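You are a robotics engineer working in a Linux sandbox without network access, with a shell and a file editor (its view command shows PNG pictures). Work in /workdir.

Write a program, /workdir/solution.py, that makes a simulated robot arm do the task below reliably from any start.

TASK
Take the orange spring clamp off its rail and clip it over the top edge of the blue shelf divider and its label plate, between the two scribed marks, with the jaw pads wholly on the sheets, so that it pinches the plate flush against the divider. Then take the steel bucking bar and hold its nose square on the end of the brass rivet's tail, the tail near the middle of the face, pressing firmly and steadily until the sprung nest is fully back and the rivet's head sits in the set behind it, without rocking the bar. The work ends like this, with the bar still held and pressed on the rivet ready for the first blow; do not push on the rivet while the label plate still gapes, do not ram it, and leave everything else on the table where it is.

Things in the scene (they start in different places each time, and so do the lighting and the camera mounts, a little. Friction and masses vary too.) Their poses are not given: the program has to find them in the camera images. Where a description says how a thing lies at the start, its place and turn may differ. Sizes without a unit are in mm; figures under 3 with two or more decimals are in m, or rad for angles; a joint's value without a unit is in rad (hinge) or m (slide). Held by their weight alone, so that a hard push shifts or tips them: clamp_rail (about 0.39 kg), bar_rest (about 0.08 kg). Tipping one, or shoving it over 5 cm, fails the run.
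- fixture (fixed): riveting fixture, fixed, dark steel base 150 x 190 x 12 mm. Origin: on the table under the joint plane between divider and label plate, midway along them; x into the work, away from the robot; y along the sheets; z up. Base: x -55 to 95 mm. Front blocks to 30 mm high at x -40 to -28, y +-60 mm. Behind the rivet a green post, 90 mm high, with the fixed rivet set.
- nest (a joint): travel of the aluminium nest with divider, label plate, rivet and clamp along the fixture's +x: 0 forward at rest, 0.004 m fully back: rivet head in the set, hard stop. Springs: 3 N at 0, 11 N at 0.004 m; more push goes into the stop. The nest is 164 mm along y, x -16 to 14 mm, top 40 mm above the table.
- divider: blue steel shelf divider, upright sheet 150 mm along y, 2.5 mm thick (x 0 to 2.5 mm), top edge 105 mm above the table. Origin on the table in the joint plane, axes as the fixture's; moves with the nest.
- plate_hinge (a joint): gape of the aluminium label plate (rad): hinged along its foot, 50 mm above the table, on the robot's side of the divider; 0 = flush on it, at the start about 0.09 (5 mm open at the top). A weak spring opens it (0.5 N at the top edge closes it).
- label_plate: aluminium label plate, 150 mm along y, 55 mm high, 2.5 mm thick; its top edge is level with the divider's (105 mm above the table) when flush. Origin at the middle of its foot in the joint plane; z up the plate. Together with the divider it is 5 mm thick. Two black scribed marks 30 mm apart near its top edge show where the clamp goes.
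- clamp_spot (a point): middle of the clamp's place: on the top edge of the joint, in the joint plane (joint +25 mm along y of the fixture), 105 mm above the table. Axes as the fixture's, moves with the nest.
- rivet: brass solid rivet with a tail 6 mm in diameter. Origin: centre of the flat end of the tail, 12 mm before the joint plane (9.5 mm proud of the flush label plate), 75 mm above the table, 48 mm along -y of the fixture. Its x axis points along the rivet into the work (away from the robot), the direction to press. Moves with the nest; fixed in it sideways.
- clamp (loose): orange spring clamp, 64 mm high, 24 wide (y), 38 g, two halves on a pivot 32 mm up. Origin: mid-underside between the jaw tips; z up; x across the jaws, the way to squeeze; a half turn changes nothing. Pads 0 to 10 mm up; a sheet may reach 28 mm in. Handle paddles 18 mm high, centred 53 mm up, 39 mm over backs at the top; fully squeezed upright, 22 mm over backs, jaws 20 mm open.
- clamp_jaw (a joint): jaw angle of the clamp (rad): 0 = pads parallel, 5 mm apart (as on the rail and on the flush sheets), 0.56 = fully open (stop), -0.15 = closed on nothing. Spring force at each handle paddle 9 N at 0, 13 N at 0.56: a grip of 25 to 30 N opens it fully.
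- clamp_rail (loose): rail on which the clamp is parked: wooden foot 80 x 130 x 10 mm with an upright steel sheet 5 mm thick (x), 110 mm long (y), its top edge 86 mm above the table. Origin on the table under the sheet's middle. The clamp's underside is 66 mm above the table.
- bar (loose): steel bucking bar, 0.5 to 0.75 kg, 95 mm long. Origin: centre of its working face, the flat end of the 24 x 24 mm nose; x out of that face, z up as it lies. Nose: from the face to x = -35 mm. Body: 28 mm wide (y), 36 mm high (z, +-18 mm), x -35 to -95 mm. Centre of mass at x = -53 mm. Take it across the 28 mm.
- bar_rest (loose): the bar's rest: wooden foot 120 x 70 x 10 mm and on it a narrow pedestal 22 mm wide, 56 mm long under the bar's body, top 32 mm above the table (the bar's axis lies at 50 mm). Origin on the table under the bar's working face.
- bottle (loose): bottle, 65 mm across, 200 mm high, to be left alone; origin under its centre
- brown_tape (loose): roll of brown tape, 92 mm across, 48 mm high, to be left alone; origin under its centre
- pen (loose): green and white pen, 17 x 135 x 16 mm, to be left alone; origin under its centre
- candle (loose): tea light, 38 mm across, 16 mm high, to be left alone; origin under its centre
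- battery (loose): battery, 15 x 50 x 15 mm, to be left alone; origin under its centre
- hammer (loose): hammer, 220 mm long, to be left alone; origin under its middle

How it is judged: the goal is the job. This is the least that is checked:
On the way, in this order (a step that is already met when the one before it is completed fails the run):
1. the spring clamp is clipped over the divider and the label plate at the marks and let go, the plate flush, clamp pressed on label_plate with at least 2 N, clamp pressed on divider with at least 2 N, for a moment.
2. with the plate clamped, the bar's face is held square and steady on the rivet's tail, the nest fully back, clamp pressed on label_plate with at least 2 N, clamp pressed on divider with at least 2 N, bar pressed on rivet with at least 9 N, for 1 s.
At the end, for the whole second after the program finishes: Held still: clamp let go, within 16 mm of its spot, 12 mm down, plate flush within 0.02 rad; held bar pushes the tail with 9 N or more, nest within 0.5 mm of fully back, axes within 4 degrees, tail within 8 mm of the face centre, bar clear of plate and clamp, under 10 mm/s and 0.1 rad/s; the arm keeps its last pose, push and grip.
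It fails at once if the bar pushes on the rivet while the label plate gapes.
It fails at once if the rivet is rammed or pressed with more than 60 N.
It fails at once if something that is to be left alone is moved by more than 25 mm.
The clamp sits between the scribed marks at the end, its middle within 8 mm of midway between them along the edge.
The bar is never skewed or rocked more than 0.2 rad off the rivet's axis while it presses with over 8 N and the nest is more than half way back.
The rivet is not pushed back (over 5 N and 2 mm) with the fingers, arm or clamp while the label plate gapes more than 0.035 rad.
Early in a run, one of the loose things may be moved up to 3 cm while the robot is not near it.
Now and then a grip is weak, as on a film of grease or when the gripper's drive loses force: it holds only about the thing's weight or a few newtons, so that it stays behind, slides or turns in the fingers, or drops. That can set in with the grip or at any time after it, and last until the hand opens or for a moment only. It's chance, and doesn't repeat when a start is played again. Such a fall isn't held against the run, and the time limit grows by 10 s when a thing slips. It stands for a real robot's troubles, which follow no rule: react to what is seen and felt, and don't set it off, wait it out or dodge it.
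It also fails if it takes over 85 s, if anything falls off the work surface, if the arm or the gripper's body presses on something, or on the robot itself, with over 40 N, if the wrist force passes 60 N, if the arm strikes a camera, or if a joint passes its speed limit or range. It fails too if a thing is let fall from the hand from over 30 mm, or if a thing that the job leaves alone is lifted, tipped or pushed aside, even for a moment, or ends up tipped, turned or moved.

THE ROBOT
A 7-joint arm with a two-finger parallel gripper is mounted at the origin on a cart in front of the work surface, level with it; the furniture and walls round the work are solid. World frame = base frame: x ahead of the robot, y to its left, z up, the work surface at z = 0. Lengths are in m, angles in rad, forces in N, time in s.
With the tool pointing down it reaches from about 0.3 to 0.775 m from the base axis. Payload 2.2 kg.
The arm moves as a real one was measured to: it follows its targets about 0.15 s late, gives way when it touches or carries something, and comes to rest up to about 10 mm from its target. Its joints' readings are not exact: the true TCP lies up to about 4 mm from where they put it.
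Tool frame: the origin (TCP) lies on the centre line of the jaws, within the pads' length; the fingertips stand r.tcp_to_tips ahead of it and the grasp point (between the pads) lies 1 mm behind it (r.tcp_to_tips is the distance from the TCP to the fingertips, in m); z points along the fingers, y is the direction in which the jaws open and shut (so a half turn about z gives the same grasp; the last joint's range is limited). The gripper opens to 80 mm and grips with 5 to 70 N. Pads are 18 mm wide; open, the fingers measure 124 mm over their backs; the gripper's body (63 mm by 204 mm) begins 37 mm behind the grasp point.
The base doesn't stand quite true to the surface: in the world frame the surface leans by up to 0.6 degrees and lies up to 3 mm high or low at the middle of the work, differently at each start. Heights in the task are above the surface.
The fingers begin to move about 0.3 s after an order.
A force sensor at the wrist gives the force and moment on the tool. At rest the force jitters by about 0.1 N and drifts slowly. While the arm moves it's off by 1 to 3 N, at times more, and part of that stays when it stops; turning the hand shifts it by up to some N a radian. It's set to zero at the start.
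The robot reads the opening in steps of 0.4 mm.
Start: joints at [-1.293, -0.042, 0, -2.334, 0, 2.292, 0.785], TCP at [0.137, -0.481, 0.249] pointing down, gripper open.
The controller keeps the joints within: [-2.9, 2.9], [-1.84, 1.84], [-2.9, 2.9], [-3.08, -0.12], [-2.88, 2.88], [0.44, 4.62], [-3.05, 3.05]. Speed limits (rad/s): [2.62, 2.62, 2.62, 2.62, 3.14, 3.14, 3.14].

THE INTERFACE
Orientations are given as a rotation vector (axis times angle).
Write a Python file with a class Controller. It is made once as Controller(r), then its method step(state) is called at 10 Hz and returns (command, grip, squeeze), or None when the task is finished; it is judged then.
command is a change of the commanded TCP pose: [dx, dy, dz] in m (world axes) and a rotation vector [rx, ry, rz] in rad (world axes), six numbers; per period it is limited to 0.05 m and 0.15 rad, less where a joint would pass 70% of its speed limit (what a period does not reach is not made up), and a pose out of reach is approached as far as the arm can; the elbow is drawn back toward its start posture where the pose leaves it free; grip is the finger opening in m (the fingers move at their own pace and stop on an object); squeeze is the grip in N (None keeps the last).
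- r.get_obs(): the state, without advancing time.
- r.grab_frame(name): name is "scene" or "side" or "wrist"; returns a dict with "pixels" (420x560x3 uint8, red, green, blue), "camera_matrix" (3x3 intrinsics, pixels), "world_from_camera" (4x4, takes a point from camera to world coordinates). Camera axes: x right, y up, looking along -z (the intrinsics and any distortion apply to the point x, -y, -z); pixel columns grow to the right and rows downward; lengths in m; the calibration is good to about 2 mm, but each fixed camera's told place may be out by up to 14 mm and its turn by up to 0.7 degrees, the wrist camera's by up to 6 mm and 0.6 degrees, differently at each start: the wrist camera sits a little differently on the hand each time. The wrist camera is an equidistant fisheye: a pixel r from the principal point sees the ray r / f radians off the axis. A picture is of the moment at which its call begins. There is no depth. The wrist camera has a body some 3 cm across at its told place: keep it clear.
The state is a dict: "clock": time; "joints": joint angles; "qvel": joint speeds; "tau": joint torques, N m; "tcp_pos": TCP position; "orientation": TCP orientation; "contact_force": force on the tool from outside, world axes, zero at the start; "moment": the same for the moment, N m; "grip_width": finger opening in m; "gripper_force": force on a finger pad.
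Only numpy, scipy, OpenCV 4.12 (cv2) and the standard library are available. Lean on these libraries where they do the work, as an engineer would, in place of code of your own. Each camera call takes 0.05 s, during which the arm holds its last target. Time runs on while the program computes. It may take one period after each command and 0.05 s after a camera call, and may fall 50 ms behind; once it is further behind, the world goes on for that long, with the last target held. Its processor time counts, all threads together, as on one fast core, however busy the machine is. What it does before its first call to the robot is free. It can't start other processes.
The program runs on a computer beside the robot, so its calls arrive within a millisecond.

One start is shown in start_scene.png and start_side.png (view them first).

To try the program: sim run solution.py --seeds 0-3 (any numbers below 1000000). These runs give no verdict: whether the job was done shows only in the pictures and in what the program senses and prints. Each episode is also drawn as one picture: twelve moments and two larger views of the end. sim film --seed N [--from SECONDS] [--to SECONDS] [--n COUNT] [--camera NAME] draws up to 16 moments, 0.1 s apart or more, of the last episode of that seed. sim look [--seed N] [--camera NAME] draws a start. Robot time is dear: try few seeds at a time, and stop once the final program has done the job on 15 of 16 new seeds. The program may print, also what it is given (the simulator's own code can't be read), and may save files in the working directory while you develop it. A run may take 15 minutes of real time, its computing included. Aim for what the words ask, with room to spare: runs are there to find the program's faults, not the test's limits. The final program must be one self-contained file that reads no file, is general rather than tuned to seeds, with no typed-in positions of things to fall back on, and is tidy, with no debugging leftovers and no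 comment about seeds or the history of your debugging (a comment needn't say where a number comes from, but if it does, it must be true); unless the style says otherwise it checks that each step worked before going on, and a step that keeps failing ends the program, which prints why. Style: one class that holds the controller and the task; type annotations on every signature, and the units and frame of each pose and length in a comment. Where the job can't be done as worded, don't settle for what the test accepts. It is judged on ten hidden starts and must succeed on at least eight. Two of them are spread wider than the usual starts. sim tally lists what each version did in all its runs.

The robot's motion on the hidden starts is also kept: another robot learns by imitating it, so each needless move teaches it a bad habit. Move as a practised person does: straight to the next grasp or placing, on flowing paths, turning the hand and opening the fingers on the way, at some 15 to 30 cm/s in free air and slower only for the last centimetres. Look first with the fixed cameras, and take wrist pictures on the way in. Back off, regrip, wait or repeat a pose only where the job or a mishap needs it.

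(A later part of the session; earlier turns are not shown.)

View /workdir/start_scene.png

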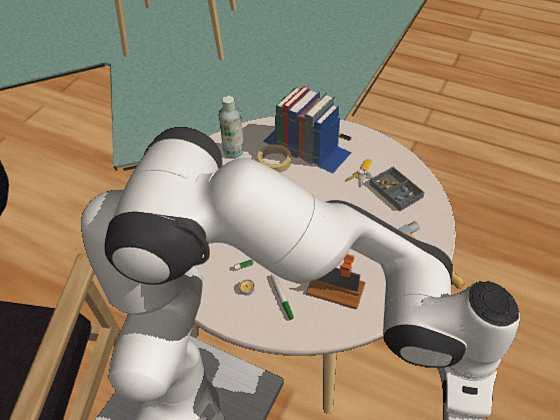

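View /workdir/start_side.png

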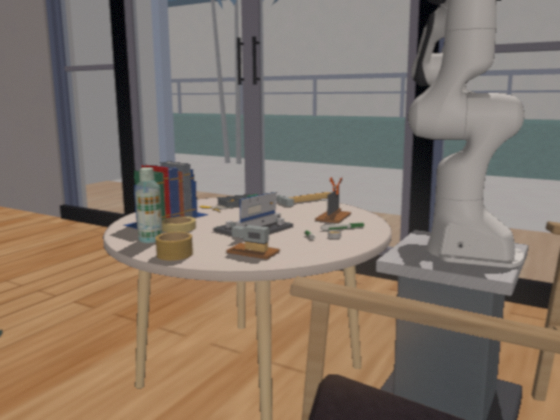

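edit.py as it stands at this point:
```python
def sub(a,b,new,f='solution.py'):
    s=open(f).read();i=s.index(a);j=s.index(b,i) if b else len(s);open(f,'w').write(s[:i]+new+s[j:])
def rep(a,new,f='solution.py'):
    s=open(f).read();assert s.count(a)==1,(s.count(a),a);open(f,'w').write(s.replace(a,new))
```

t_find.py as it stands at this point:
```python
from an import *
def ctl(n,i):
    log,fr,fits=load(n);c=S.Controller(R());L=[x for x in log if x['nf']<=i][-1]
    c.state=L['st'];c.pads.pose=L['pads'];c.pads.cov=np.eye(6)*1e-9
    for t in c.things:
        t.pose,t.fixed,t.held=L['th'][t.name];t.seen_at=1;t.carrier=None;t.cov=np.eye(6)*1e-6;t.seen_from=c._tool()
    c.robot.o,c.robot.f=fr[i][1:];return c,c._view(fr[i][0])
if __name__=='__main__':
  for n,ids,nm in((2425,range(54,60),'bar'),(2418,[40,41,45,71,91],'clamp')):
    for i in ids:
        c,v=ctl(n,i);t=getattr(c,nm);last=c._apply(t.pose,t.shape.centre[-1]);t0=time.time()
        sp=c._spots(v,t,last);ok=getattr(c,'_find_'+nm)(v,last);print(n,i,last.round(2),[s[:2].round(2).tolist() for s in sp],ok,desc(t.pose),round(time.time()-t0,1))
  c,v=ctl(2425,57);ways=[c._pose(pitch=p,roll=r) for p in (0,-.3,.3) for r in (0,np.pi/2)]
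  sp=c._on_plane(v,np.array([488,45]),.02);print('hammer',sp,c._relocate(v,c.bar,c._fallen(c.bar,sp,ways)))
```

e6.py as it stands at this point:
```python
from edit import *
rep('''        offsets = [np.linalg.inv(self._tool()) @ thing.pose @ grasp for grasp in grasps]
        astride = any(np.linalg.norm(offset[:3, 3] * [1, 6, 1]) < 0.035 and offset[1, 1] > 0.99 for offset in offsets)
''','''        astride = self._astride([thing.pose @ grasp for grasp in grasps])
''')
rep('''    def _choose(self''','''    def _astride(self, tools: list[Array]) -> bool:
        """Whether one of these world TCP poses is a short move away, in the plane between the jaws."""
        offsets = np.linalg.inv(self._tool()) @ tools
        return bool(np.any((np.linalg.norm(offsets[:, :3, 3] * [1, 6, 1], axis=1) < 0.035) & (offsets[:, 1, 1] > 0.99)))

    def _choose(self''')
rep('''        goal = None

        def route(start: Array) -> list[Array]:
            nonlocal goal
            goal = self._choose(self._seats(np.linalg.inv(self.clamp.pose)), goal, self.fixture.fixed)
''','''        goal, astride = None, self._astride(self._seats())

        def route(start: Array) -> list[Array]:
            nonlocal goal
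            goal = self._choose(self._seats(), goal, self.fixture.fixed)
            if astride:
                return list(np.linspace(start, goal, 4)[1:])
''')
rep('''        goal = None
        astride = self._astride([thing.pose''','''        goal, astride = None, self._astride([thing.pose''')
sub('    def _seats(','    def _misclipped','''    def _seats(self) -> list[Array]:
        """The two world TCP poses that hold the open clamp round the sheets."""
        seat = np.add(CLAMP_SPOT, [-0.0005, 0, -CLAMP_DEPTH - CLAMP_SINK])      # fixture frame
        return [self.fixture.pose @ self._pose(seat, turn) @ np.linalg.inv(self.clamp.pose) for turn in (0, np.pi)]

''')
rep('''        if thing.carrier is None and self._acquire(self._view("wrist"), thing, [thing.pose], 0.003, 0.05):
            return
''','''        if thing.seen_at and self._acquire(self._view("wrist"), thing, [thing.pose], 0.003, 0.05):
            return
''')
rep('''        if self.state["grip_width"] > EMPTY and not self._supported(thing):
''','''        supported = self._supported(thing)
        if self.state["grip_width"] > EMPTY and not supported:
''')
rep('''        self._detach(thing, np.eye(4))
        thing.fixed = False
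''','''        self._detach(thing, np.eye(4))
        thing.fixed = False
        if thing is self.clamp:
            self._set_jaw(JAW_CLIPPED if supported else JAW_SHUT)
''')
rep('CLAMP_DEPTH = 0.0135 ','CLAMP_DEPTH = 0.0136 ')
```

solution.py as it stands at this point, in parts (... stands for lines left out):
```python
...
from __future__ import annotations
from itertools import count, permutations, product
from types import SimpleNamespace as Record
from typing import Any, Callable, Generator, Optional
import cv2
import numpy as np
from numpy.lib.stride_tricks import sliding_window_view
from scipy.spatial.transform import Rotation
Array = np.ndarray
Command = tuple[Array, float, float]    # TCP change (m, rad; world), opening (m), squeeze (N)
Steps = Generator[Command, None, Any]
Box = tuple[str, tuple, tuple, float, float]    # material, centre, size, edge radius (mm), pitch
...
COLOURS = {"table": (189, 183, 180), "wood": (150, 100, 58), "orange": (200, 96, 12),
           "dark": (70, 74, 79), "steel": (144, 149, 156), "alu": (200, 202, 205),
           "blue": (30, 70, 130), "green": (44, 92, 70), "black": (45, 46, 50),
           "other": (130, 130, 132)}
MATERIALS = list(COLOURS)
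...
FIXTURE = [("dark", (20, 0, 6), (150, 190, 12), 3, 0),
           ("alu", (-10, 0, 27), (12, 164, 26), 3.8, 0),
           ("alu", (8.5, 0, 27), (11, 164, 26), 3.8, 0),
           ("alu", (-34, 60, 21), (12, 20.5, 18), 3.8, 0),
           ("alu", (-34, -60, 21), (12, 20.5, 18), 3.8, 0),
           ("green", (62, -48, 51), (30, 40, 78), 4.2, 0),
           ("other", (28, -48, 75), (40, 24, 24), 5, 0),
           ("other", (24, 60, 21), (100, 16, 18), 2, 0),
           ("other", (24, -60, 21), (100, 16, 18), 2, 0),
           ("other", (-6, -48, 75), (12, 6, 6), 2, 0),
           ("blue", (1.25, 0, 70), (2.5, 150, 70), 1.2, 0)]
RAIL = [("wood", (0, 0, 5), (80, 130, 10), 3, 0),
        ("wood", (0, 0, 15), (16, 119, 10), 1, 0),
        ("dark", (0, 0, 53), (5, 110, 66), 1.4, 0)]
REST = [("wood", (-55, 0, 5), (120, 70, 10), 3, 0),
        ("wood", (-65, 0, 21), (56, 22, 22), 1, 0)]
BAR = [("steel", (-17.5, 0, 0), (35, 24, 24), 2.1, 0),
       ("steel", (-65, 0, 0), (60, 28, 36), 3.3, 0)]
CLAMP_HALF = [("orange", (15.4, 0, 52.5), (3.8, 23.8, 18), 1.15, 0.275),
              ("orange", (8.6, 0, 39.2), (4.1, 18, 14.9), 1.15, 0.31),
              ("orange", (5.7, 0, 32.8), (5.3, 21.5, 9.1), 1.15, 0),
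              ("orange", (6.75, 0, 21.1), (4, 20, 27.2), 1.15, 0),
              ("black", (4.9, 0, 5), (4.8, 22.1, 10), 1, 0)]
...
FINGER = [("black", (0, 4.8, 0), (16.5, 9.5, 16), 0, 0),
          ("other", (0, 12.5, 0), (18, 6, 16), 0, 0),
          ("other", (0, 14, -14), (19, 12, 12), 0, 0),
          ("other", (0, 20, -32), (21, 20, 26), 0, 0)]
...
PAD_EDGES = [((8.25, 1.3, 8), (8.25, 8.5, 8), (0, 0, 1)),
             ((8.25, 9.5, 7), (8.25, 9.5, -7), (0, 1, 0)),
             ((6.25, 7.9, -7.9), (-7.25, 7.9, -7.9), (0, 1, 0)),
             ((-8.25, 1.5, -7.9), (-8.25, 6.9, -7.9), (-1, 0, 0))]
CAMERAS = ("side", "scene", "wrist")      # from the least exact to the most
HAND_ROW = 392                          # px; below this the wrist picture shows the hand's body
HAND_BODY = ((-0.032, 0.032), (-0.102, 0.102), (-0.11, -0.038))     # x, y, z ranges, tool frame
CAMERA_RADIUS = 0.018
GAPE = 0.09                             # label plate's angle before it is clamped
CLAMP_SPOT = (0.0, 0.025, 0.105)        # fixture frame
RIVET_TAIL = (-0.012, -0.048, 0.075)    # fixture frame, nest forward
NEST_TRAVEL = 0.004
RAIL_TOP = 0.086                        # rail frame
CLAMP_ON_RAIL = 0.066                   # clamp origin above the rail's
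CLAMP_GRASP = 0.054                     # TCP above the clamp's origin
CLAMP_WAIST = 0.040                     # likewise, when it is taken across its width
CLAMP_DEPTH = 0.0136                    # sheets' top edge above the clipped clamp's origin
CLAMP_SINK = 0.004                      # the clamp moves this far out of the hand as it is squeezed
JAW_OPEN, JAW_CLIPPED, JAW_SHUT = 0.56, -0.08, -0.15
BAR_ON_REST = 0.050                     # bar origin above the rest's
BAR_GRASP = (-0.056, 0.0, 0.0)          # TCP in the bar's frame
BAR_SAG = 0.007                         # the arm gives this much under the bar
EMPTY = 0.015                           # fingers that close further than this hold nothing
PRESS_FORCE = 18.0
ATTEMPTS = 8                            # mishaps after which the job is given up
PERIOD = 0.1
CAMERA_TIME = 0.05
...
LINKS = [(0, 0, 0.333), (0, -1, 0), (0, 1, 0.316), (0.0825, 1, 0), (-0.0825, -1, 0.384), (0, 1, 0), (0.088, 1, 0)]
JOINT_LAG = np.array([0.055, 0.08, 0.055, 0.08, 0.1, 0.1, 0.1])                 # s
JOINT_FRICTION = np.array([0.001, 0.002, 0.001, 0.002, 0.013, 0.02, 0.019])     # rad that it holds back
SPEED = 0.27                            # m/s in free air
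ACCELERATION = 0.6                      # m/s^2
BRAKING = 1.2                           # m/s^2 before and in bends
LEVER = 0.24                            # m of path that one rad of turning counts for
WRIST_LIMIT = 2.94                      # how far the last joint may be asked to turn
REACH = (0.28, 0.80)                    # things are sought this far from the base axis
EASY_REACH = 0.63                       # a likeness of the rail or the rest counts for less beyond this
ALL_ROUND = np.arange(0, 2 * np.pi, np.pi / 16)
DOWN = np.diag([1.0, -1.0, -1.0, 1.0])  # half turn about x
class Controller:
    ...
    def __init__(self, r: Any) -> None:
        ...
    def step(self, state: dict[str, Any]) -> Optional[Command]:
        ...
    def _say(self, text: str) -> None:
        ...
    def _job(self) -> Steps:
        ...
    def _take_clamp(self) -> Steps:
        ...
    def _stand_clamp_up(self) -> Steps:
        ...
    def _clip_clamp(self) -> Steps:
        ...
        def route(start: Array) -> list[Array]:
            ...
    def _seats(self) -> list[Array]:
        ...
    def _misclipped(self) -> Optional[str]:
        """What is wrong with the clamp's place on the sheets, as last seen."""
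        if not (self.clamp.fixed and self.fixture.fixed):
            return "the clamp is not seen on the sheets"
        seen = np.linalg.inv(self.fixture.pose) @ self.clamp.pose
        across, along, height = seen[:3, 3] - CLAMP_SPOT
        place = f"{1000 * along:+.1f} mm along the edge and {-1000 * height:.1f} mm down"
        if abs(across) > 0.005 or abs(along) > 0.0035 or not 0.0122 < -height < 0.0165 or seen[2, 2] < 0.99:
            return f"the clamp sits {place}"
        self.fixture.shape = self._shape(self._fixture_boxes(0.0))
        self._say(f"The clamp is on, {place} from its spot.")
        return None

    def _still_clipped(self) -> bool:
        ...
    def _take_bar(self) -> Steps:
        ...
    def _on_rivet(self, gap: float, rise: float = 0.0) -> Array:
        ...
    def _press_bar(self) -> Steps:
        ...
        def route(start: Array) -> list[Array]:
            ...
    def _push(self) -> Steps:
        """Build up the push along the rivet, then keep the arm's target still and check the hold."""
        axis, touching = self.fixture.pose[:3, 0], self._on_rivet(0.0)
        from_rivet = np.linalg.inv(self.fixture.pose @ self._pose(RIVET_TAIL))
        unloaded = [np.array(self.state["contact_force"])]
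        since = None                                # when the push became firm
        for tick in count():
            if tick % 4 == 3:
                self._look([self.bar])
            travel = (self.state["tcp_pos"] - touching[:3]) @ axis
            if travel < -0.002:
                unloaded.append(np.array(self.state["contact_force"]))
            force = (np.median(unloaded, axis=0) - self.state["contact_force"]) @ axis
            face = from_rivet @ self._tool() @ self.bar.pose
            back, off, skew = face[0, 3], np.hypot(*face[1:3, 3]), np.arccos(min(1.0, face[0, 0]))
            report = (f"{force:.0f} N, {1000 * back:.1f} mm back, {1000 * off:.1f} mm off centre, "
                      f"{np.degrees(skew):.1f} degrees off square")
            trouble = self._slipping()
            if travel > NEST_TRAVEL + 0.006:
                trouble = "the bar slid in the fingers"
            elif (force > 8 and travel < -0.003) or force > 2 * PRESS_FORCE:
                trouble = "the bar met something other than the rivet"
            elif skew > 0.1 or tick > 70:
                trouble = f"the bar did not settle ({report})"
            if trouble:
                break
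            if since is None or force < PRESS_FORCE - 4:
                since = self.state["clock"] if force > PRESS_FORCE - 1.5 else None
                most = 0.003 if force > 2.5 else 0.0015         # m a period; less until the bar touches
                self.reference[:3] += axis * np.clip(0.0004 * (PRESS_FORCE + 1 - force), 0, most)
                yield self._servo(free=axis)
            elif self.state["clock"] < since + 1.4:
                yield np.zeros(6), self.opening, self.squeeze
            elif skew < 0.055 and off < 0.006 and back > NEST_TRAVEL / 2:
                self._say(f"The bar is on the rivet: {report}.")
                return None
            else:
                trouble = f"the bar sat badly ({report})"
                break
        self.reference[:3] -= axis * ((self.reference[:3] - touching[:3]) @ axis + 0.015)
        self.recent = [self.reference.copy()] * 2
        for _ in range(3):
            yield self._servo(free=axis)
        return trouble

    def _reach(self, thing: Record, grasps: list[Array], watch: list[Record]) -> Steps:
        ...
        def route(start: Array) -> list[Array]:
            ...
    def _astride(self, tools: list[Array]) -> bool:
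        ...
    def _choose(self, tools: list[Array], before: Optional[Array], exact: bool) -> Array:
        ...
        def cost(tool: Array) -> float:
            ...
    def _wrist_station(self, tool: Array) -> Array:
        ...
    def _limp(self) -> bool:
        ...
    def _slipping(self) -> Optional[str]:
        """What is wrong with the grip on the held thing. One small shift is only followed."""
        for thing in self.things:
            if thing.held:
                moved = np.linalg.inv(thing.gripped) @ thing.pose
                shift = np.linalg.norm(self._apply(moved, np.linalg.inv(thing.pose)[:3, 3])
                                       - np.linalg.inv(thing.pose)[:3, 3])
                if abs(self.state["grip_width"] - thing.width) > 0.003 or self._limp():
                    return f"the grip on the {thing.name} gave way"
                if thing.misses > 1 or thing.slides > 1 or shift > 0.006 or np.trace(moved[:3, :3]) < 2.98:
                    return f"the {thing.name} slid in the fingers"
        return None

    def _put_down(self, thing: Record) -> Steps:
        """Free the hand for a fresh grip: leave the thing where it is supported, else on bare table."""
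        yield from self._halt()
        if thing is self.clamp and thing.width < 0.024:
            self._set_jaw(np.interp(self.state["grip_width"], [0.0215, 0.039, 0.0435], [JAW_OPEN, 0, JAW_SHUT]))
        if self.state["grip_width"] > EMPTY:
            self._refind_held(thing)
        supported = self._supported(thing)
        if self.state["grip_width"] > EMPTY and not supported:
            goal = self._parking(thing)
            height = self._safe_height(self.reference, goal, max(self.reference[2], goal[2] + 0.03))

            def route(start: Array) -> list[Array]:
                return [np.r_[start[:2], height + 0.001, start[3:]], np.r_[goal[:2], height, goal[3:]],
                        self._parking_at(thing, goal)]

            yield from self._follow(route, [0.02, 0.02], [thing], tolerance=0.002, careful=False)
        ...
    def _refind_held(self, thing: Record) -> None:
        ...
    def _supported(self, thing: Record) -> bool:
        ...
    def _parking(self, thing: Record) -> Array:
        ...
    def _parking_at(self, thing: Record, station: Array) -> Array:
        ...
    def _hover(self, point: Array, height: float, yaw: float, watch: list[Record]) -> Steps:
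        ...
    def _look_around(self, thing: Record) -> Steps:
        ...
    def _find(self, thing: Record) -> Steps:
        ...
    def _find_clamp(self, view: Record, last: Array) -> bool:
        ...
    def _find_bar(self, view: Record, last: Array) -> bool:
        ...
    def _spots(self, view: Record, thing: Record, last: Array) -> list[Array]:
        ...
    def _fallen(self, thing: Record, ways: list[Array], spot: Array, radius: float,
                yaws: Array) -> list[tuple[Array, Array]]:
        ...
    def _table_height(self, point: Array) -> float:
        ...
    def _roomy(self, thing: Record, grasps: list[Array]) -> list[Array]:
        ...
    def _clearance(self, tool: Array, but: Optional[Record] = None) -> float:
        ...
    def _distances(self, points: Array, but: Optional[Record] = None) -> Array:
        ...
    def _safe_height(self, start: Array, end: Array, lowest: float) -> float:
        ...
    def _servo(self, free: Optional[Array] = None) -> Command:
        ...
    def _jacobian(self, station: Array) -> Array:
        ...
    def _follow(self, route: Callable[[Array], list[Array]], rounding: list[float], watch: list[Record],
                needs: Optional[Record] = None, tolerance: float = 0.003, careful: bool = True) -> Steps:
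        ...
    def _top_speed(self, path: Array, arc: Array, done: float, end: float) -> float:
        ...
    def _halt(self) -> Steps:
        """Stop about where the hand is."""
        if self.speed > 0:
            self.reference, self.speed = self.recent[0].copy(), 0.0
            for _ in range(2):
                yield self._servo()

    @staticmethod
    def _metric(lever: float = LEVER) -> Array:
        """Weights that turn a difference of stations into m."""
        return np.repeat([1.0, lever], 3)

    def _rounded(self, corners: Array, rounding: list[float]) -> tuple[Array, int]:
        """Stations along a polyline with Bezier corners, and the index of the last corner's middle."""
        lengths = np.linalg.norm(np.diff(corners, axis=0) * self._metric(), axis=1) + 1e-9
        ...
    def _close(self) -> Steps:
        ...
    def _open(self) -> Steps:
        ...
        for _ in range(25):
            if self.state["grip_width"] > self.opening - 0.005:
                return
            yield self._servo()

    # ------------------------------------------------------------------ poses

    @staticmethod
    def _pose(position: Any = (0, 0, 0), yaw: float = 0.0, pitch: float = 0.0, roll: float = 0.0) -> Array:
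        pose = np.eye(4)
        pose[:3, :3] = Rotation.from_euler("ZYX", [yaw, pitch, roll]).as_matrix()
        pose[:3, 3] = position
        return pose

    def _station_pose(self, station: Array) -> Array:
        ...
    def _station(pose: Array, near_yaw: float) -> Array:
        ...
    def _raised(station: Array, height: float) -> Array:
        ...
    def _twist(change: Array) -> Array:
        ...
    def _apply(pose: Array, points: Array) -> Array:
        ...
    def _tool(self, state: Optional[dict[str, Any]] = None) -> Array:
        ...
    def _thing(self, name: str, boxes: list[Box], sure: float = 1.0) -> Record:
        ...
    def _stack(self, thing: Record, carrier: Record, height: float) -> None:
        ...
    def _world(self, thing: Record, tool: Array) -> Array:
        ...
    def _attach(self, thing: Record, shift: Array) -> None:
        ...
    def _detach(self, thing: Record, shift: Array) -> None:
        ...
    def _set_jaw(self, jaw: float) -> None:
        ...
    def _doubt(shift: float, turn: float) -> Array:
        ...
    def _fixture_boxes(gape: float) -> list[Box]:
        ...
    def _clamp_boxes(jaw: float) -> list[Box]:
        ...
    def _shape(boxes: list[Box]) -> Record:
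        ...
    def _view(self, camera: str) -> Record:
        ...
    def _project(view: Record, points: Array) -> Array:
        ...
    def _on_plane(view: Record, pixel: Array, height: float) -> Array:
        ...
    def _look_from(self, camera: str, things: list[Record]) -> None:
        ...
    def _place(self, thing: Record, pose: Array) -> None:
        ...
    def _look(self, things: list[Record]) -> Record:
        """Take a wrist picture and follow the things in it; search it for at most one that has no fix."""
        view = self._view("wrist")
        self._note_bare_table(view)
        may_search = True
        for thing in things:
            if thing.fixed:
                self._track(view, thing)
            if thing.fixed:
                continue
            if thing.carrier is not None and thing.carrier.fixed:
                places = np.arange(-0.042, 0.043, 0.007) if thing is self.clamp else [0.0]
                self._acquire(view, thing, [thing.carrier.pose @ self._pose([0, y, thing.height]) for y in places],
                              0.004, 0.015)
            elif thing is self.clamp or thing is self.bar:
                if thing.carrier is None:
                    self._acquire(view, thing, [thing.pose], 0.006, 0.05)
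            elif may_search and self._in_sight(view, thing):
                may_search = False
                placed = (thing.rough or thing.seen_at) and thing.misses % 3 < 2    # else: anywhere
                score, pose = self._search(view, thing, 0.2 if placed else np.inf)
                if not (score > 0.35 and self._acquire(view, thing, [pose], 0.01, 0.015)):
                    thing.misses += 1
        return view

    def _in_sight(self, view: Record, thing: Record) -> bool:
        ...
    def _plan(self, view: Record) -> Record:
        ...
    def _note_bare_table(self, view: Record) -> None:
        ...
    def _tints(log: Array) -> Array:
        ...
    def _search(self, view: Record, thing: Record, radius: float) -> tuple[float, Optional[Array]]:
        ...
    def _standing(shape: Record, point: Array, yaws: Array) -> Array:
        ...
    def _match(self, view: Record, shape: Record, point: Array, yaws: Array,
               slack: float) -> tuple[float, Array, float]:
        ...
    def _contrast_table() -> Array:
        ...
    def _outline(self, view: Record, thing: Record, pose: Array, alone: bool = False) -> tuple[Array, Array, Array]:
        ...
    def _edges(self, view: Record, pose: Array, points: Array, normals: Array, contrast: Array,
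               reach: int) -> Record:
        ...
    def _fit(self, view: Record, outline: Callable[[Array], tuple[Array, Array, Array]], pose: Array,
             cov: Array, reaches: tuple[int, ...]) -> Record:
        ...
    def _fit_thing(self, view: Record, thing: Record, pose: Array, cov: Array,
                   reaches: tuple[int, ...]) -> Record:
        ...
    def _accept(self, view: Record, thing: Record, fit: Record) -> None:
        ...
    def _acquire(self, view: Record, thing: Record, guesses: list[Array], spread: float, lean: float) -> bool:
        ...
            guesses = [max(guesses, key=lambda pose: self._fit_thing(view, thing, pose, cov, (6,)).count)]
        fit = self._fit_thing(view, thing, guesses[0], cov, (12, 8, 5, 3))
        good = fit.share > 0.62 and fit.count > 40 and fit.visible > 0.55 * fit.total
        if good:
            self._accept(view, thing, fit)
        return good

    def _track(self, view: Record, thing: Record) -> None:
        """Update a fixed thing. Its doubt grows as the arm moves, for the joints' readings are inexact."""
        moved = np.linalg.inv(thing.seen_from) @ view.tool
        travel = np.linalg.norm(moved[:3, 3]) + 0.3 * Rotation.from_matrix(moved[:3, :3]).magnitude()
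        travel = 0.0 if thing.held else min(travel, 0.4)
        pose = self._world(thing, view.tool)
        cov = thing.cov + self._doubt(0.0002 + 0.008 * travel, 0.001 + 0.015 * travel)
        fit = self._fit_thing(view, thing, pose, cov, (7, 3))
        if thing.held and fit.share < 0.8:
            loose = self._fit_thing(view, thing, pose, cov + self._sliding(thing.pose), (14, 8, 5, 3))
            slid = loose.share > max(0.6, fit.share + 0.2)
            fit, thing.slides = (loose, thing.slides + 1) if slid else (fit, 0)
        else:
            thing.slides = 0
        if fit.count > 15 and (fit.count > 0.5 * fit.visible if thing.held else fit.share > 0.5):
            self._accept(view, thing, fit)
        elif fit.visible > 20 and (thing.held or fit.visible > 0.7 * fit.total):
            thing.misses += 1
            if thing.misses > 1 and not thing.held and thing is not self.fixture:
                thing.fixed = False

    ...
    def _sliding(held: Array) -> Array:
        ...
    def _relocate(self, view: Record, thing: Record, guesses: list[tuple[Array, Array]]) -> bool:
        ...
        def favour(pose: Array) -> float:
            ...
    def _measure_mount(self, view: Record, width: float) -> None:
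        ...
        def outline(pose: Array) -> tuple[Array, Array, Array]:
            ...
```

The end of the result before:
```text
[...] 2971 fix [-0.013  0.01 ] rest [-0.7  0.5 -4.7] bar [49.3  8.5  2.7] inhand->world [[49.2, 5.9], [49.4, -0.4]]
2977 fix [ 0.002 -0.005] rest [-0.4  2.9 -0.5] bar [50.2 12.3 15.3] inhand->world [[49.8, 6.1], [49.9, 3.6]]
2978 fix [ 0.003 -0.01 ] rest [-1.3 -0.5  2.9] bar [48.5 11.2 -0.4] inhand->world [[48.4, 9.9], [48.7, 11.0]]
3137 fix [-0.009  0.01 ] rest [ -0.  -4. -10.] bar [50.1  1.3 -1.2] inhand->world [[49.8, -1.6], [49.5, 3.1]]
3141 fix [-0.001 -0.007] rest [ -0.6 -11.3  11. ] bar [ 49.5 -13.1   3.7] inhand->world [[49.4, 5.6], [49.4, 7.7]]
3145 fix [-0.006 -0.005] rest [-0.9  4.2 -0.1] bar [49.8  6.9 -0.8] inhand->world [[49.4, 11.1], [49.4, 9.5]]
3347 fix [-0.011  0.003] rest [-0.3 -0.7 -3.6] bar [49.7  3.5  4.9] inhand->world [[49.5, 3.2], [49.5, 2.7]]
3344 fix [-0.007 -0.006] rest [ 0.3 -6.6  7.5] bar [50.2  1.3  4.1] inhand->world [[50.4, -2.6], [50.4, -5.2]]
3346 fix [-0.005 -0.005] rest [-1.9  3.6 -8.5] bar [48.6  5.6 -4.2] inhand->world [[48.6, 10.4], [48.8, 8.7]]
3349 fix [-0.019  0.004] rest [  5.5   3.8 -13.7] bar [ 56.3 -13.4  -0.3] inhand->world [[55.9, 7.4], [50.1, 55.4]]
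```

```bash
cd /workdir && export OMP_NUM_THREADS=1; cat > e11.py <<'EOF'
from edit import *
rep('CLAMP_DEPTH = 0.0136 ','CLAMP_DEPTH = 0.0135 ')
rep('0.0122 < -height < 0.0165','0.0124 < -height < 0.016')
rep('''                if not (score > 0.35 and self._acquire(view, thing, [pose], 0.01, 0.015)):
                    thing.misses += 1
''','''                if not (score > 0.35 and self._acquire_stand(view, thing, pose)):
                    thing.misses += 1
''')
rep('''    def _track(self, view''','''    def _acquire_stand(self, view: Record, stand: Record, pose: Array) -> bool:
        """As _acquire, from a colour match (world pose), which is least sure along the stand's length."""
        along = np.eye(3)[stand.shape.half[0].argmax()]
        shifted = [pose @ self._pose(along * shift) for shift in (-0.026, -0.014, 0.014, 0.026)]
        return any(self._acquire(view, stand, guesses, 0.01, 0.015) for guesses in ([pose], shifted))

    def _track(self, view''')
rep('''            elif skew > 0.1 or tick > 70:
                trouble = f"the bar did not settle ({report})"
''','''            elif skew > 0.1 or tick > 70 or (force > 5 and (skew > 0.055 or off > 0.006)):
                trouble = f"the bar sat badly ({report})"
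''')
rep('''            elif skew < 0.055 and off < 0.006 and back > NEST_TRAVEL / 2:''','''            elif back > NEST_TRAVEL / 2:''')
rep('''                trouble = f"the bar sat badly ({report})"
                break''','''                trouble = f"the nest did not go back ({report})"
                break''')
sub('        moved = np.linalg.inv(thing.seen_from)','    @staticmethod\n    def _sliding','''        if thing.held:
            return self._track_held(view, thing)
        moved = np.linalg.inv(thing.seen_from) @ view.tool
        travel = min(0.4, np.linalg.norm(moved[:3, 3]) + 0.3 * Rotation.from_matrix(moved[:3, :3]).magnitude())
        cov = thing.cov + self._doubt(0.0002 + 0.008 * travel, 0.001 + 0.015 * travel)
        fit = self._fit_thing(view, thing, thing.pose, cov, (7, 3))
        if fit.count > 15 and fit.share > 0.5:
            self._accept(view, thing, fit)
        elif fit.visible > max(20, 0.7 * fit.total):
            thing.misses += 1
            thing.fixed = thing.misses < 2 or thing is self.fixture

    def _track_held(self, view: Record, thing: Record) -> None:
        """Update a held thing. If it fits poorly where it was, see whether it has slid."""
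        pose, cov = view.tool @ thing.pose, thing.cov + self._doubt(0.0002, 0.001)
        fit = self._fit_thing(view, thing, pose, cov, (7, 3))
        if fit.share > 0.8:
            thing.slides = 0
            return self._accept(view, thing, fit)
        loose = self._fit_thing(view, thing, pose, cov + self._sliding(thing.pose), (14, 8, 5, 3))
        if loose.count > 15 and loose.share > max(0.6, fit.share + 0.2):
            thing.slides += 1
            return self._accept(view, thing, loose)
        thing.slides = 0
        thing.misses = thing.misses + 1 if fit.visible > 20 and fit.count < 0.5 * fit.visible else 0

''')
EOF
python e11.py; python - <<'EOF'
from t_find import *
for i in (5,7,9,11,13,17):
    c,v=ctl(3344,i)
    for t in c.things: t.seen_at=0
    c.clamp.carrier=c.rail
    s,p=c._search(v,c.rail,.2);t0=time.time();print(i,round(s,2),c._acquire_stand(v,c.rail,p),desc(c.rail.pose),round(time.time()-t0,3))
EOF
awk 'length>120{print FILENAME": "FNR": "length}' solution.py; sed -n 1,420p solution.py
```

```text
5 0.57 True [ 410.232 -190.946    1.844    0.69    -0.001   -0.011] 0.028
7 0.63 True [ 412.991 -189.665    0.58     0.687    0.006   -0.015] 0.048
9 0.62 True [ 413.867 -189.592    1.097    0.687    0.      -0.014] 0.042
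11 0.64 True [ 414.192 -189.578    1.479    0.69    -0.001   -0.008] 0.035
13 0.65 True [ 414.255 -189.655    1.513    0.689   -0.001   -0.01 ] 0.027
17 0.64 True [ 414.171 -189.641    1.585    0.689   -0.001   -0.009] 0.03
solution.py: 907: 128
"""Clip the spring clamp over divider and label plate, then hold the bucking bar on the rivet.

The fixed cameras give rough places. On the way to each thing the wrist camera finds it by its
colours and follows its outline; the camera's own place on the hand is measured on the finger pads.

Units are m, rad, N and s, except where a comment says mm or px. A "pose" is a 4x4 matrix. A
"station" is a TCP pose in the world as [x, y, z, yaw, pitch, roll], all angles zero when the tool
points down with its x axis along the world's.
"""
from __future__ import annotations

from itertools import count, permutations, product
from types import SimpleNamespace as Record
from typing import Any, Callable, Generator, Optional

import cv2
import numpy as np
from numpy.lib.stride_tricks import sliding_window_view
from scipy.spatial.transform import Rotation

Array = np.ndarray
Command = tuple[Array, float, float]    # TCP change (m, rad; world), opening (m), squeeze (N)
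Steps = Generator[Command, None, Any]
Box = tuple[str, tuple, tuple, float, float]    # material, centre, size, edge radius (mm), pitch

# Typical colour of each material (red, green, blue); only the contrasts between them are used.
COLOURS = {"table": (189, 183, 180), "wood": (150, 100, 58), "orange": (200, 96, 12),
           "dark": (70, 74, 79), "steel": (144, 149, 156), "alu": (200, 202, 205),
           "blue": (30, 70, 130), "green": (44, 92, 70), "black": (45, 46, 50),
           "other": (130, 130, 132)}
MATERIALS = list(COLOURS)

# Shapes as rounded boxes, in mm in each thing's own frame. "other" boxes only hide what is behind.
FIXTURE = [("dark", (20, 0, 6), (150, 190, 12), 3, 0),
           ("alu", (-10, 0, 27), (12, 164, 26), 3.8, 0),
           ("alu", (8.5, 0, 27), (11, 164, 26), 3.8, 0),
           ("alu", (-34, 60, 21), (12, 20.5, 18), 3.8, 0),
           ("alu", (-34, -60, 21), (12, 20.5, 18), 3.8, 0),
           ("green", (62, -48, 51), (30, 40, 78), 4.2, 0),
           ("other", (28, -48, 75), (40, 24, 24), 5, 0),
           ("other", (24, 60, 21), (100, 16, 18), 2, 0),
           ("other", (24, -60, 21), (100, 16, 18), 2, 0),
           ("other", (-6, -48, 75), (12, 6, 6), 2, 0),
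           ("blue", (1.25, 0, 70), (2.5, 150, 70), 1.2, 0)]
RAIL = [("wood", (0, 0, 5), (80, 130, 10), 3, 0),
        ("wood", (0, 0, 15), (16, 119, 10), 1, 0),
        ("dark", (0, 0, 53), (5, 110, 66), 1.4, 0)]
REST = [("wood", (-55, 0, 5), (120, 70, 10), 3, 0),
        ("wood", (-65, 0, 21), (56, 22, 22), 1, 0)]
BAR = [("steel", (-17.5, 0, 0), (35, 24, 24), 2.1, 0),
       ("steel", (-65, 0, 0), (60, 28, 36), 3.3, 0)]
CLAMP_HALF = [("orange", (15.4, 0, 52.5), (3.8, 23.8, 18), 1.15, 0.275),
              ("orange", (8.6, 0, 39.2), (4.1, 18, 14.9), 1.15, 0.31),
              ("orange", (5.7, 0, 32.8), (5.3, 21.5, 9.1), 1.15, 0),
              ("orange", (6.75, 0, 21.1), (4, 20, 27.2), 1.15, 0),
              ("black", (4.9, 0, 5), (4.8, 22.1, 10), 1, 0)]
# One finger, in the tool frame with y counted from the pad's face.
FINGER = [("black", (0, 4.8, 0), (16.5, 9.5, 16), 0, 0),
          ("other", (0, 12.5, 0), (18, 6, 16), 0, 0),
          ("other", (0, 14, -14), (19, 12, 12), 0, 0),
          ("other", (0, 20, -32), (21, 20, 26), 0, 0)]
# Straight edges of its pad, likewise: two ends and the outward direction.
PAD_EDGES = [((8.25, 1.3, 8), (8.25, 8.5, 8), (0, 0, 1)),
             ((8.25, 9.5, 7), (8.25, 9.5, -7), (0, 1, 0)),
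             ((6.25, 7.9, -7.9), (-7.25, 7.9, -7.9), (0, 1, 0)),
             ((-8.25, 1.5, -7.9), (-8.25, 6.9, -7.9), (-1, 0, 0))]
CAMERAS = ("side", "scene", "wrist")      # from the least exact to the most
HAND_ROW = 392                          # px; below this the wrist picture shows the hand's body

HAND_BODY = ((-0.032, 0.032), (-0.102, 0.102), (-0.11, -0.038))     # x, y, z ranges, tool frame
CAMERA_RADIUS = 0.018

GAPE = 0.09                             # label plate's angle before it is clamped
CLAMP_SPOT = (0.0, 0.025, 0.105)        # fixture frame
RIVET_TAIL = (-0.012, -0.048, 0.075)    # fixture frame, nest forward
NEST_TRAVEL = 0.004
RAIL_TOP = 0.086                        # rail frame
CLAMP_ON_RAIL = 0.066                   # clamp origin above the rail's
CLAMP_GRASP = 0.054                     # TCP above the clamp's origin
CLAMP_WAIST = 0.040                     # likewise, when it is taken across its width
CLAMP_DEPTH = 0.0135                    # sheets' top edge above the clipped clamp's origin
CLAMP_SINK = 0.004                      # the clamp moves this far out of the hand as it is squeezed
JAW_OPEN, JAW_CLIPPED, JAW_SHUT = 0.56, -0.08, -0.15
BAR_ON_REST = 0.050                     # bar origin above the rest's
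BAR_GRASP = (-0.056, 0.0, 0.0)          # TCP in the bar's frame
BAR_SAG = 0.007                         # the arm gives this much under the bar
EMPTY = 0.015                           # fingers that close further than this hold nothing
PRESS_FORCE = 18.0
ATTEMPTS = 8                            # mishaps after which the job is given up

PERIOD = 0.1
CAMERA_TIME = 0.05
# The arm's links as (length, twist in quarter turns, offset): modified Denavit-Hartenberg.
LINKS = [(0, 0, 0.333), (0, -1, 0), (0, 1, 0.316), (0.0825, 1, 0), (-0.0825, -1, 0.384), (0, 1, 0), (0.088, 1, 0)]
JOINT_LAG = np.array([0.055, 0.08, 0.055, 0.08, 0.1, 0.1, 0.1])                 # s
JOINT_FRICTION = np.array([0.001, 0.002, 0.001, 0.002, 0.013, 0.02, 0.019])     # rad that it holds back
SPEED = 0.27                            # m/s in free air
ACCELERATION = 0.6                      # m/s^2
BRAKING = 1.2                           # m/s^2 before and in bends
LEVER = 0.24                            # m of path that one rad of turning counts for
WRIST_LIMIT = 2.94                      # how far the last joint may be asked to turn
REACH = (0.28, 0.80)                    # things are sought this far from the base axis
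EASY_REACH = 0.63                       # a likeness of the rail or the rest counts for less beyond this
ALL_ROUND = np.arange(0, 2 * np.pi, np.pi / 16)
DOWN = np.diag([1.0, -1.0, -1.0, 1.0])  # half turn about x


class Controller:
    """Perception, motion and the job itself, run as one generator that yields a command a period."""

    def __init__(self, r: Any) -> None:
        cv2.setNumThreads(1)
        self.robot = r
        self.contrast = self._contrast_table()
        self.fixture = self._thing("fixture", self._fixture_boxes(GAPE), sure=0.44)
        self.rail = self._thing("rail", RAIL, sure=0.6)
        self.rest = self._thing("rest", REST, sure=0.72)
        self.clamp = self._thing("clamp", self._clamp_boxes(0.0))
        self.bar = self._thing("bar", BAR)
        self._stack(self.clamp, self.rail, CLAMP_ON_RAIL)
        self._stack(self.bar, self.rest, BAR_ON_REST)
        self.things = [self.fixture, self.rail, self.clamp, self.rest, self.bar]
        self.finger = self._shape(FINGER)
        self.pads = Record(pose=None, cov=None)     # pose: the tool in the wrist camera's frame
        self.white = dict.fromkeys(CAMERAS, np.log(COLOURS["table"]))      # the table's log colour
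        x, y = np.meshgrid(np.arange(0.2, 0.86, 0.01), np.arange(-0.5, 0.51, 0.01))
        self.grid = np.dstack([x, y, np.full_like(x, 0.01)])    # world points just above the table
        self.reachable = (np.hypot(x, y) > REACH[0]) & (np.hypot(x, y) < REACH[1])
        self.bare = np.zeros(x.shape, bool)         # where the wrist camera has seen bare table
        self.state: dict[str, Any] = {}
        self.reference = np.zeros(6)                # station the hand should be at
        self.recent: list[Array] = []               # the last two of those
        self.commanded = np.zeros(6)                # station last sent to the arm
        self.trim = np.zeros(6)                     # integral correction to it
        self.rubbing = np.zeros(7)                  # which way each joint last turned, -1 to 1
        self.speed = 0.0                            # m/s along the present path
        self.opening, self.squeeze = 0.08, 45.0
        self.job = self._job()

    def step(self, state: dict[str, Any]) -> Optional[Command]:
        self.state = state
        try:
            return next(self.job, None)
        except RuntimeError as reason:
            self._say(f"Giving up: {reason}.")
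            return None

    def _say(self, text: str) -> None:
        print(f"{self.state['clock']:5.1f} s  {text}")

    # ------------------------------------------------------------------ the job
    # Each step returns None if it worked, or else what went wrong, and then leaves the hand empty.

    def _job(self) -> Steps:
        self.reference = self._station(self._tool(), 0.0)
        self.recent, self.commanded = [self.reference.copy()] * 2, self.reference.copy()
        for camera in ("side", "scene"):
            self._look_from(camera, [self.rail, self.rest, self.fixture])
        if self.rail.pose is None:
            yield from self._look_around(self.rail)
        clipped, trouble = False, None
        for _ in range(ATTEMPTS):
            if trouble and clipped:
                yield from self._find(self.bar)
                clipped = self._still_clipped()
            if not clipped:
                if trouble:
                    yield from self._find(self.clamp)
                trouble = self._misclipped()
                if trouble:
                    trouble = (yield from self._take_clamp()) or (yield from self._clip_clamp())
                clipped = not trouble
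            if clipped:
                trouble = (yield from self._take_bar()) or (yield from self._press_bar())
            if not trouble:
                return
            self._say(f"Trying again: {trouble}.")
        raise RuntimeError(f"after {ATTEMPTS} attempts, {trouble}")

    def _take_clamp(self) -> Steps:
        """Grasp the clamp by its paddles and squeeze it open."""
        up = self.clamp.pose[2, :3]                 # the world's z in the clamp's frame
        if abs(up[0]) > 0.7:
            return (yield from self._stand_clamp_up())
        lean = np.arctan2(up[1], up[2])             # a fallen clamp: the hand takes part of its lean
        paddles = self._pose([0, 0, CLAMP_GRASP], roll=-0.6 * lean if abs(lean) > 0.2 else 0.0)
        grasps = self._roomy(self.clamp, [paddles @ self._pose(yaw=turn) @ DOWN for turn in (np.pi / 2, -np.pi / 2)])
        self.opening, self.squeeze = 0.06, 45.0
        trouble = yield from self._reach(self.clamp, grasps, [self.rail, self.clamp, self.fixture, self.rest])
        if trouble:
            return trouble
        self._look_from("scene", [self.fixture, self.rest])
        yield from self._close()
        if not 0.019 < self.state["grip_width"] < 0.024 or self._limp():
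            yield from self._open()
            return "the clamp was not squeezed open"
        self._attach(self.clamp, self._pose([0, 0, -CLAMP_SINK]))
        self._set_jaw(JAW_OPEN)
        return None

    def _stand_clamp_up(self) -> Steps:
        """A clamp on its back hides a paddle: take it by the waist and stand it on its jaws."""
        up = self.clamp.pose[2, :3]
        waist = self._pose([0, 0, CLAMP_WAIST], pitch=0.5 * np.arctan2(up[0], up[2]))
        self.opening, self.squeeze = 0.05, 30.0
        grasps = self._roomy(self.clamp, [waist @ self._pose(yaw=turn) @ DOWN for turn in (0, np.pi)])
        trouble = yield from self._reach(self.clamp, grasps, [self.clamp])
        if trouble:
            return trouble
        yield from self._close()
        if self.state["grip_width"] < EMPTY:
            yield from self._open()
            return "the fingers missed the fallen clamp"
        self._attach(self.clamp, np.eye(4))
        self.clamp.home = None
        yield from self._put_down(self.clamp)
        return "the clamp had to be stood up first"

    def _clip_clamp(self) -> Steps:
        """Carry the open clamp to the marks, lower it over both sheets and let it close."""
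        if self.fixture.pose is None:               # not yet seen: look beside the rail, or short of the rest
            beyond = self.rest.pose[:3, 3] if self.rest.pose is not None else self.rail.pose[:3, 3] * [1, -1, 1]
            self.fixture.pose = self._pose((self.rail.pose[:3, 3] + beyond) / 2)
        goal, astride = None, self._astride(self._seats())

        def route(start: Array) -> list[Array]:
            nonlocal goal
            goal = self._choose(self._seats(), goal, self.fixture.fixed)
            if astride:
                return list(np.linspace(start, goal, 4)[1:])
            above = self._raised(goal, 0.065)
            lift = np.r_[start[:2], max(above[2], start[2] + 0.002), start[3:]]
            return [lift, above, goal]

        trouble = yield from self._follow(route, [0.045, 0.035], [self.clamp, self.fixture, self.rest],
                                          needs=self.fixture, tolerance=0.0015)
        if trouble and not self.fixture.fixed and not self._slipping():
            yield from self._look_around(self.fixture)
            return (yield from self._clip_clamp())
        if trouble:
            yield from self._put_down(self.clamp)
            return trouble
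        self._look_from("scene", [self.rest])
        yield from self._open()
        self._detach(self.clamp, self._pose([0, 0, CLAMP_SINK]))
        self._set_jaw(JAW_CLIPPED)
        view = self._view("wrist")
        self._track(view, self.fixture)
        self.clamp.fixed = self._acquire(view, self.clamp, [self.clamp.pose], 0.003, 0.04)
        return self._misclipped()

    def _seats(self) -> list[Array]:
        """The two world TCP poses that hold the open clamp round the sheets."""
        seat = np.add(CLAMP_SPOT, [-0.0005, 0, -CLAMP_DEPTH - CLAMP_SINK])      # fixture frame
        return [self.fixture.pose @ self._pose(seat, turn) @ np.linalg.inv(self.clamp.pose) for turn in (0, np.pi)]

    def _misclipped(self) -> Optional[str]:
        """What is wrong with the clamp's place on the sheets, as last seen."""
        if not (self.clamp.fixed and self.fixture.fixed):
            return "the clamp is not seen on the sheets"
        seen = np.linalg.inv(self.fixture.pose) @ self.clamp.pose
        across, along, height = seen[:3, 3] - CLAMP_SPOT
        place = f"{1000 * along:+.1f} mm along the edge and {-1000 * height:.1f} mm down"
        if abs(across) > 0.005 or abs(along) > 0.0035 or not 0.0124 < -height < 0.016 or seen[2, 2] < 0.99:
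            return f"the clamp sits {place}"
        self.fixture.shape = self._shape(self._fixture_boxes(0.0))
        self._say(f"The clamp is on, {place} from its spot.")
        return None

    def _still_clipped(self) -> bool:
        """False only if the wrist camera should see the clamp on the sheets and does not."""
        fit = self._fit_thing(self._view("wrist"), self.clamp, self.clamp.pose, self._doubt(0.002, 0.02), (5, 3))
        return fit.visible < 40 or fit.share > 0.5

    def _take_bar(self) -> Steps:
        """Grasp the bar's body from above at its centre of mass."""
        if self.bar.pose is None:                   # not yet seen: look across the fixture from the rail
            self._place(self.rest, self._pose(self.rail.pose[:3, 3] * [1, -1, 1]))
        grasps = [self._pose(BAR_GRASP, roll=k * np.pi / 2) @ DOWN for k in range(4)]
        grasp = min(grasps, key=lambda option: (self.bar.pose @ option)[2, 2])
        leaning = [grasp @ self._pose([-0.03 * lean, 0, 0], pitch=lean) for lean in (0, 0.15, 0.3)]
        self.opening, self.squeeze = 0.056, 70.0
        trouble = yield from self._reach(self.bar, self._roomy(self.bar, leaning)[:1],
                                         [self.fixture, self.rest, self.bar])
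        if trouble:
            return trouble
        yield from self._close()
        if not 0.025 < self.state["grip_width"] < 0.039 or self._limp():
            yield from self._open()
            return "the bar was not gripped firmly"
        on_side = abs(self._tool()[:3, 1] @ self.bar.pose[:3, 2]) > 0.7       # as seen; the opening knows better
        self._attach(self.bar, self._pose(roll=np.pi / 2 * (on_side != (self.state["grip_width"] > 0.032))))
        self.trim[2] += BAR_SAG
        if np.abs(self.reference[4:]).max() > 0.06:     # a slanting grip is too hard to measure
            self.bar.home = None
            yield from self._put_down(self.bar)
            return "the bar had to be laid level first"
        return None

    def _on_rivet(self, gap: float, rise: float = 0.0) -> Array:
        """Station that holds the bar's face square, `gap` before the rivet's tail and `rise` above it."""
        face = np.add(RIVET_TAIL, [-gap, 0, rise])                              # fixture frame
        tools = [self.fixture.pose @ self._pose(face, roll=k * np.pi / 2) @ np.linalg.inv(self.bar.pose)
                 for k in range(4)]
        return self._station(min(tools, key=lambda tool: tool[2, 2]), 0.0)

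    def _press_bar(self) -> Steps:
        """Bring the bar up to the rivet, push the nest home and hold it there."""
        height = self._safe_height(self.reference, self._on_rivet(0.055), self.reference[2] + 0.05)

        def route(start: Array) -> list[Array]:
            before = self._on_rivet(0.055)
            before[2] = max(before[2] + 0.015, height - 0.01)
            return [np.r_[start[:2], height, start[3:]], before, self._on_rivet(0.03), self._on_rivet(0.004)]

        trouble = yield from self._follow(route, [0.04, 0.04, 0.012], [self.bar, self.fixture],
                                          needs=self.fixture, tolerance=0.004)
        trouble = trouble or (yield from self._push())
        if trouble:
            yield from self._put_down(self.bar)
        return trouble

    def _push(self) -> Steps:
        """Build up the push along the rivet, then keep the arm's target still and check the hold."""
        axis, touching = self.fixture.pose[:3, 0], self._on_rivet(0.0)
        from_rivet = np.linalg.inv(self.fixture.pose @ self._pose(RIVET_TAIL))
        unloaded = [np.array(self.state["contact_force"])]
        since = None                                # when the push became firm
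        for tick in count():
            if tick % 4 == 3:
                self._look([self.bar])
            travel = (self.state["tcp_pos"] - touching[:3]) @ axis
            if travel < -0.002:
                unloaded.append(np.array(self.state["contact_force"]))
            force = (np.median(unloaded, axis=0) - self.state["contact_force"]) @ axis
            face = from_rivet @ self._tool() @ self.bar.pose
            back, off, skew = face[0, 3], np.hypot(*face[1:3, 3]), np.arccos(min(1.0, face[0, 0]))
            report = (f"{force:.0f} N, {1000 * back:.1f} mm back, {1000 * off:.1f} mm off centre, "
                      f"{np.degrees(skew):.1f} degrees off square")
            trouble = self._slipping()
            if travel > NEST_TRAVEL + 0.006:
                trouble = "the bar slid in the fingers"
            elif (force > 8 and travel < -0.003) or force > 2 * PRESS_FORCE:
                trouble = "the bar met something other than the rivet"
            elif skew > 0.1 or tick > 70 or (force > 5 and (skew > 0.055 or off > 0.006)):
                trouble = f"the bar sat badly ({report})"
            if trouble:
                break
            if since is None or force < PRESS_FORCE - 4:
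                since = self.state["clock"] if force > PRESS_FORCE - 1.5 else None
                most = 0.003 if force > 2.5 else 0.0015         # m a period; less until the bar touches
                self.reference[:3] += axis * np.clip(0.0004 * (PRESS_FORCE + 1 - force), 0, most)
                yield self._servo(free=axis)
            elif self.state["clock"] < since + 1.4:
                yield np.zeros(6), self.opening, self.squeeze
            elif back > NEST_TRAVEL / 2:
                self._say(f"The bar is on the rivet: {report}.")
                return None
            else:
                trouble = f"the nest did not go back ({report})"
                break
        self.reference[:3] -= axis * ((self.reference[:3] - touching[:3]) @ axis + 0.015)
        self.recent = [self.reference.copy()] * 2
        for _ in range(3):
            yield self._servo(free=axis)
        return trouble

    def _reach(self, thing: Record, grasps: list[Array], watch: list[Record]) -> Steps:
        """Go over a thing and down to the handiest of its grasps (TCP poses in its frame)."""
        goal, astride = None, self._astride([thing.pose @ grasp for grasp in grasps])

        def route(start: Array) -> list[Array]:
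            nonlocal goal
            goal = self._choose([thing.pose @ grasp for grasp in grasps], goal, thing.fixed)
            goal[2] = max(goal[2], self._table_height(goal) + 0.016)
            if astride:
                return list(np.linspace(start, goal, 4)[1:])
            above = np.r_[goal[:2], max(goal[2] + 0.1, 0.19), goal[3], np.clip(goal[4:], -0.15, 0.15)]
            if start[2] < above[2] - 0.005:
                return [np.r_[start[:2], above[2] + 0.005, start[3:]], above, goal]
            middle = (start + above) / 2
            if np.linalg.norm(start[:2] - above[:2]) > 0.3:     # swing round the robot's base
                middle[:2] *= max(1.0, 0.45 / np.linalg.norm(middle[:2]))
            return [middle, above, goal]

        rounding = [0.3 if self.reference[2] > 0.23 else 0.025, 0.07]
        return (yield from self._follow(route, rounding, watch, needs=thing, tolerance=0.003))

    def _astride(self, tools: list[Array]) -> bool:
        """Whether one of these world TCP poses is a short move away, in the plane between the jaws."""
        offsets = np.linalg.inv(self._tool()) @ tools
        return bool(np.any((np.linalg.norm(offsets[:, :3, 3] * [1, 6, 1], axis=1) < 0.035) & (offsets[:, 1, 1] > 0.99)))

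    def _choose(self, tools: list[Array], before: Optional[Array], exact: bool) -> Array:
        """The station, of these world TCP poses, that the wrist can turn to and that is nearest.

        One chosen `before` is kept if it can be. A place that is not `exact` needs more margin.
        """
        def cost(tool: Array) -> float:
            turn = abs(self._wrist_station(tool)[3] - np.arctan2(tool[1, 3], tool[0, 3]) - np.pi / 4)
            total = abs(self._wrist_station(tool)[3] - (self.reference if before is None else before)[3])
            if before is None and tool[2, 2] > -0.95:           # tilted: keep the camera on the upper side
                total -= 3 * tool[2, 0]
            return total + 20 * (turn > WRIST_LIMIT - (0.0 if exact else 0.18))

        return self._wrist_station(min(tools, key=cost))

    def _wrist_station(self, tool: Array) -> Array:
        """Station of a world TCP pose, its yaw within the last joint's range."""
        return self._station(tool, np.arctan2(tool[1, 3], tool[0, 3]) + np.pi / 4)

    # ------------------------------------------------------------------ mishaps

    def _limp(self) -> bool:
        return self.state["gripper_force"] < 0.75 * self.squeeze

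    def _slipping(self) -> Optional[str]:
        """What is wrong with the grip on the held thing. One small shift is only followed."""
        for thing in self.things:
            if thing.held:
```

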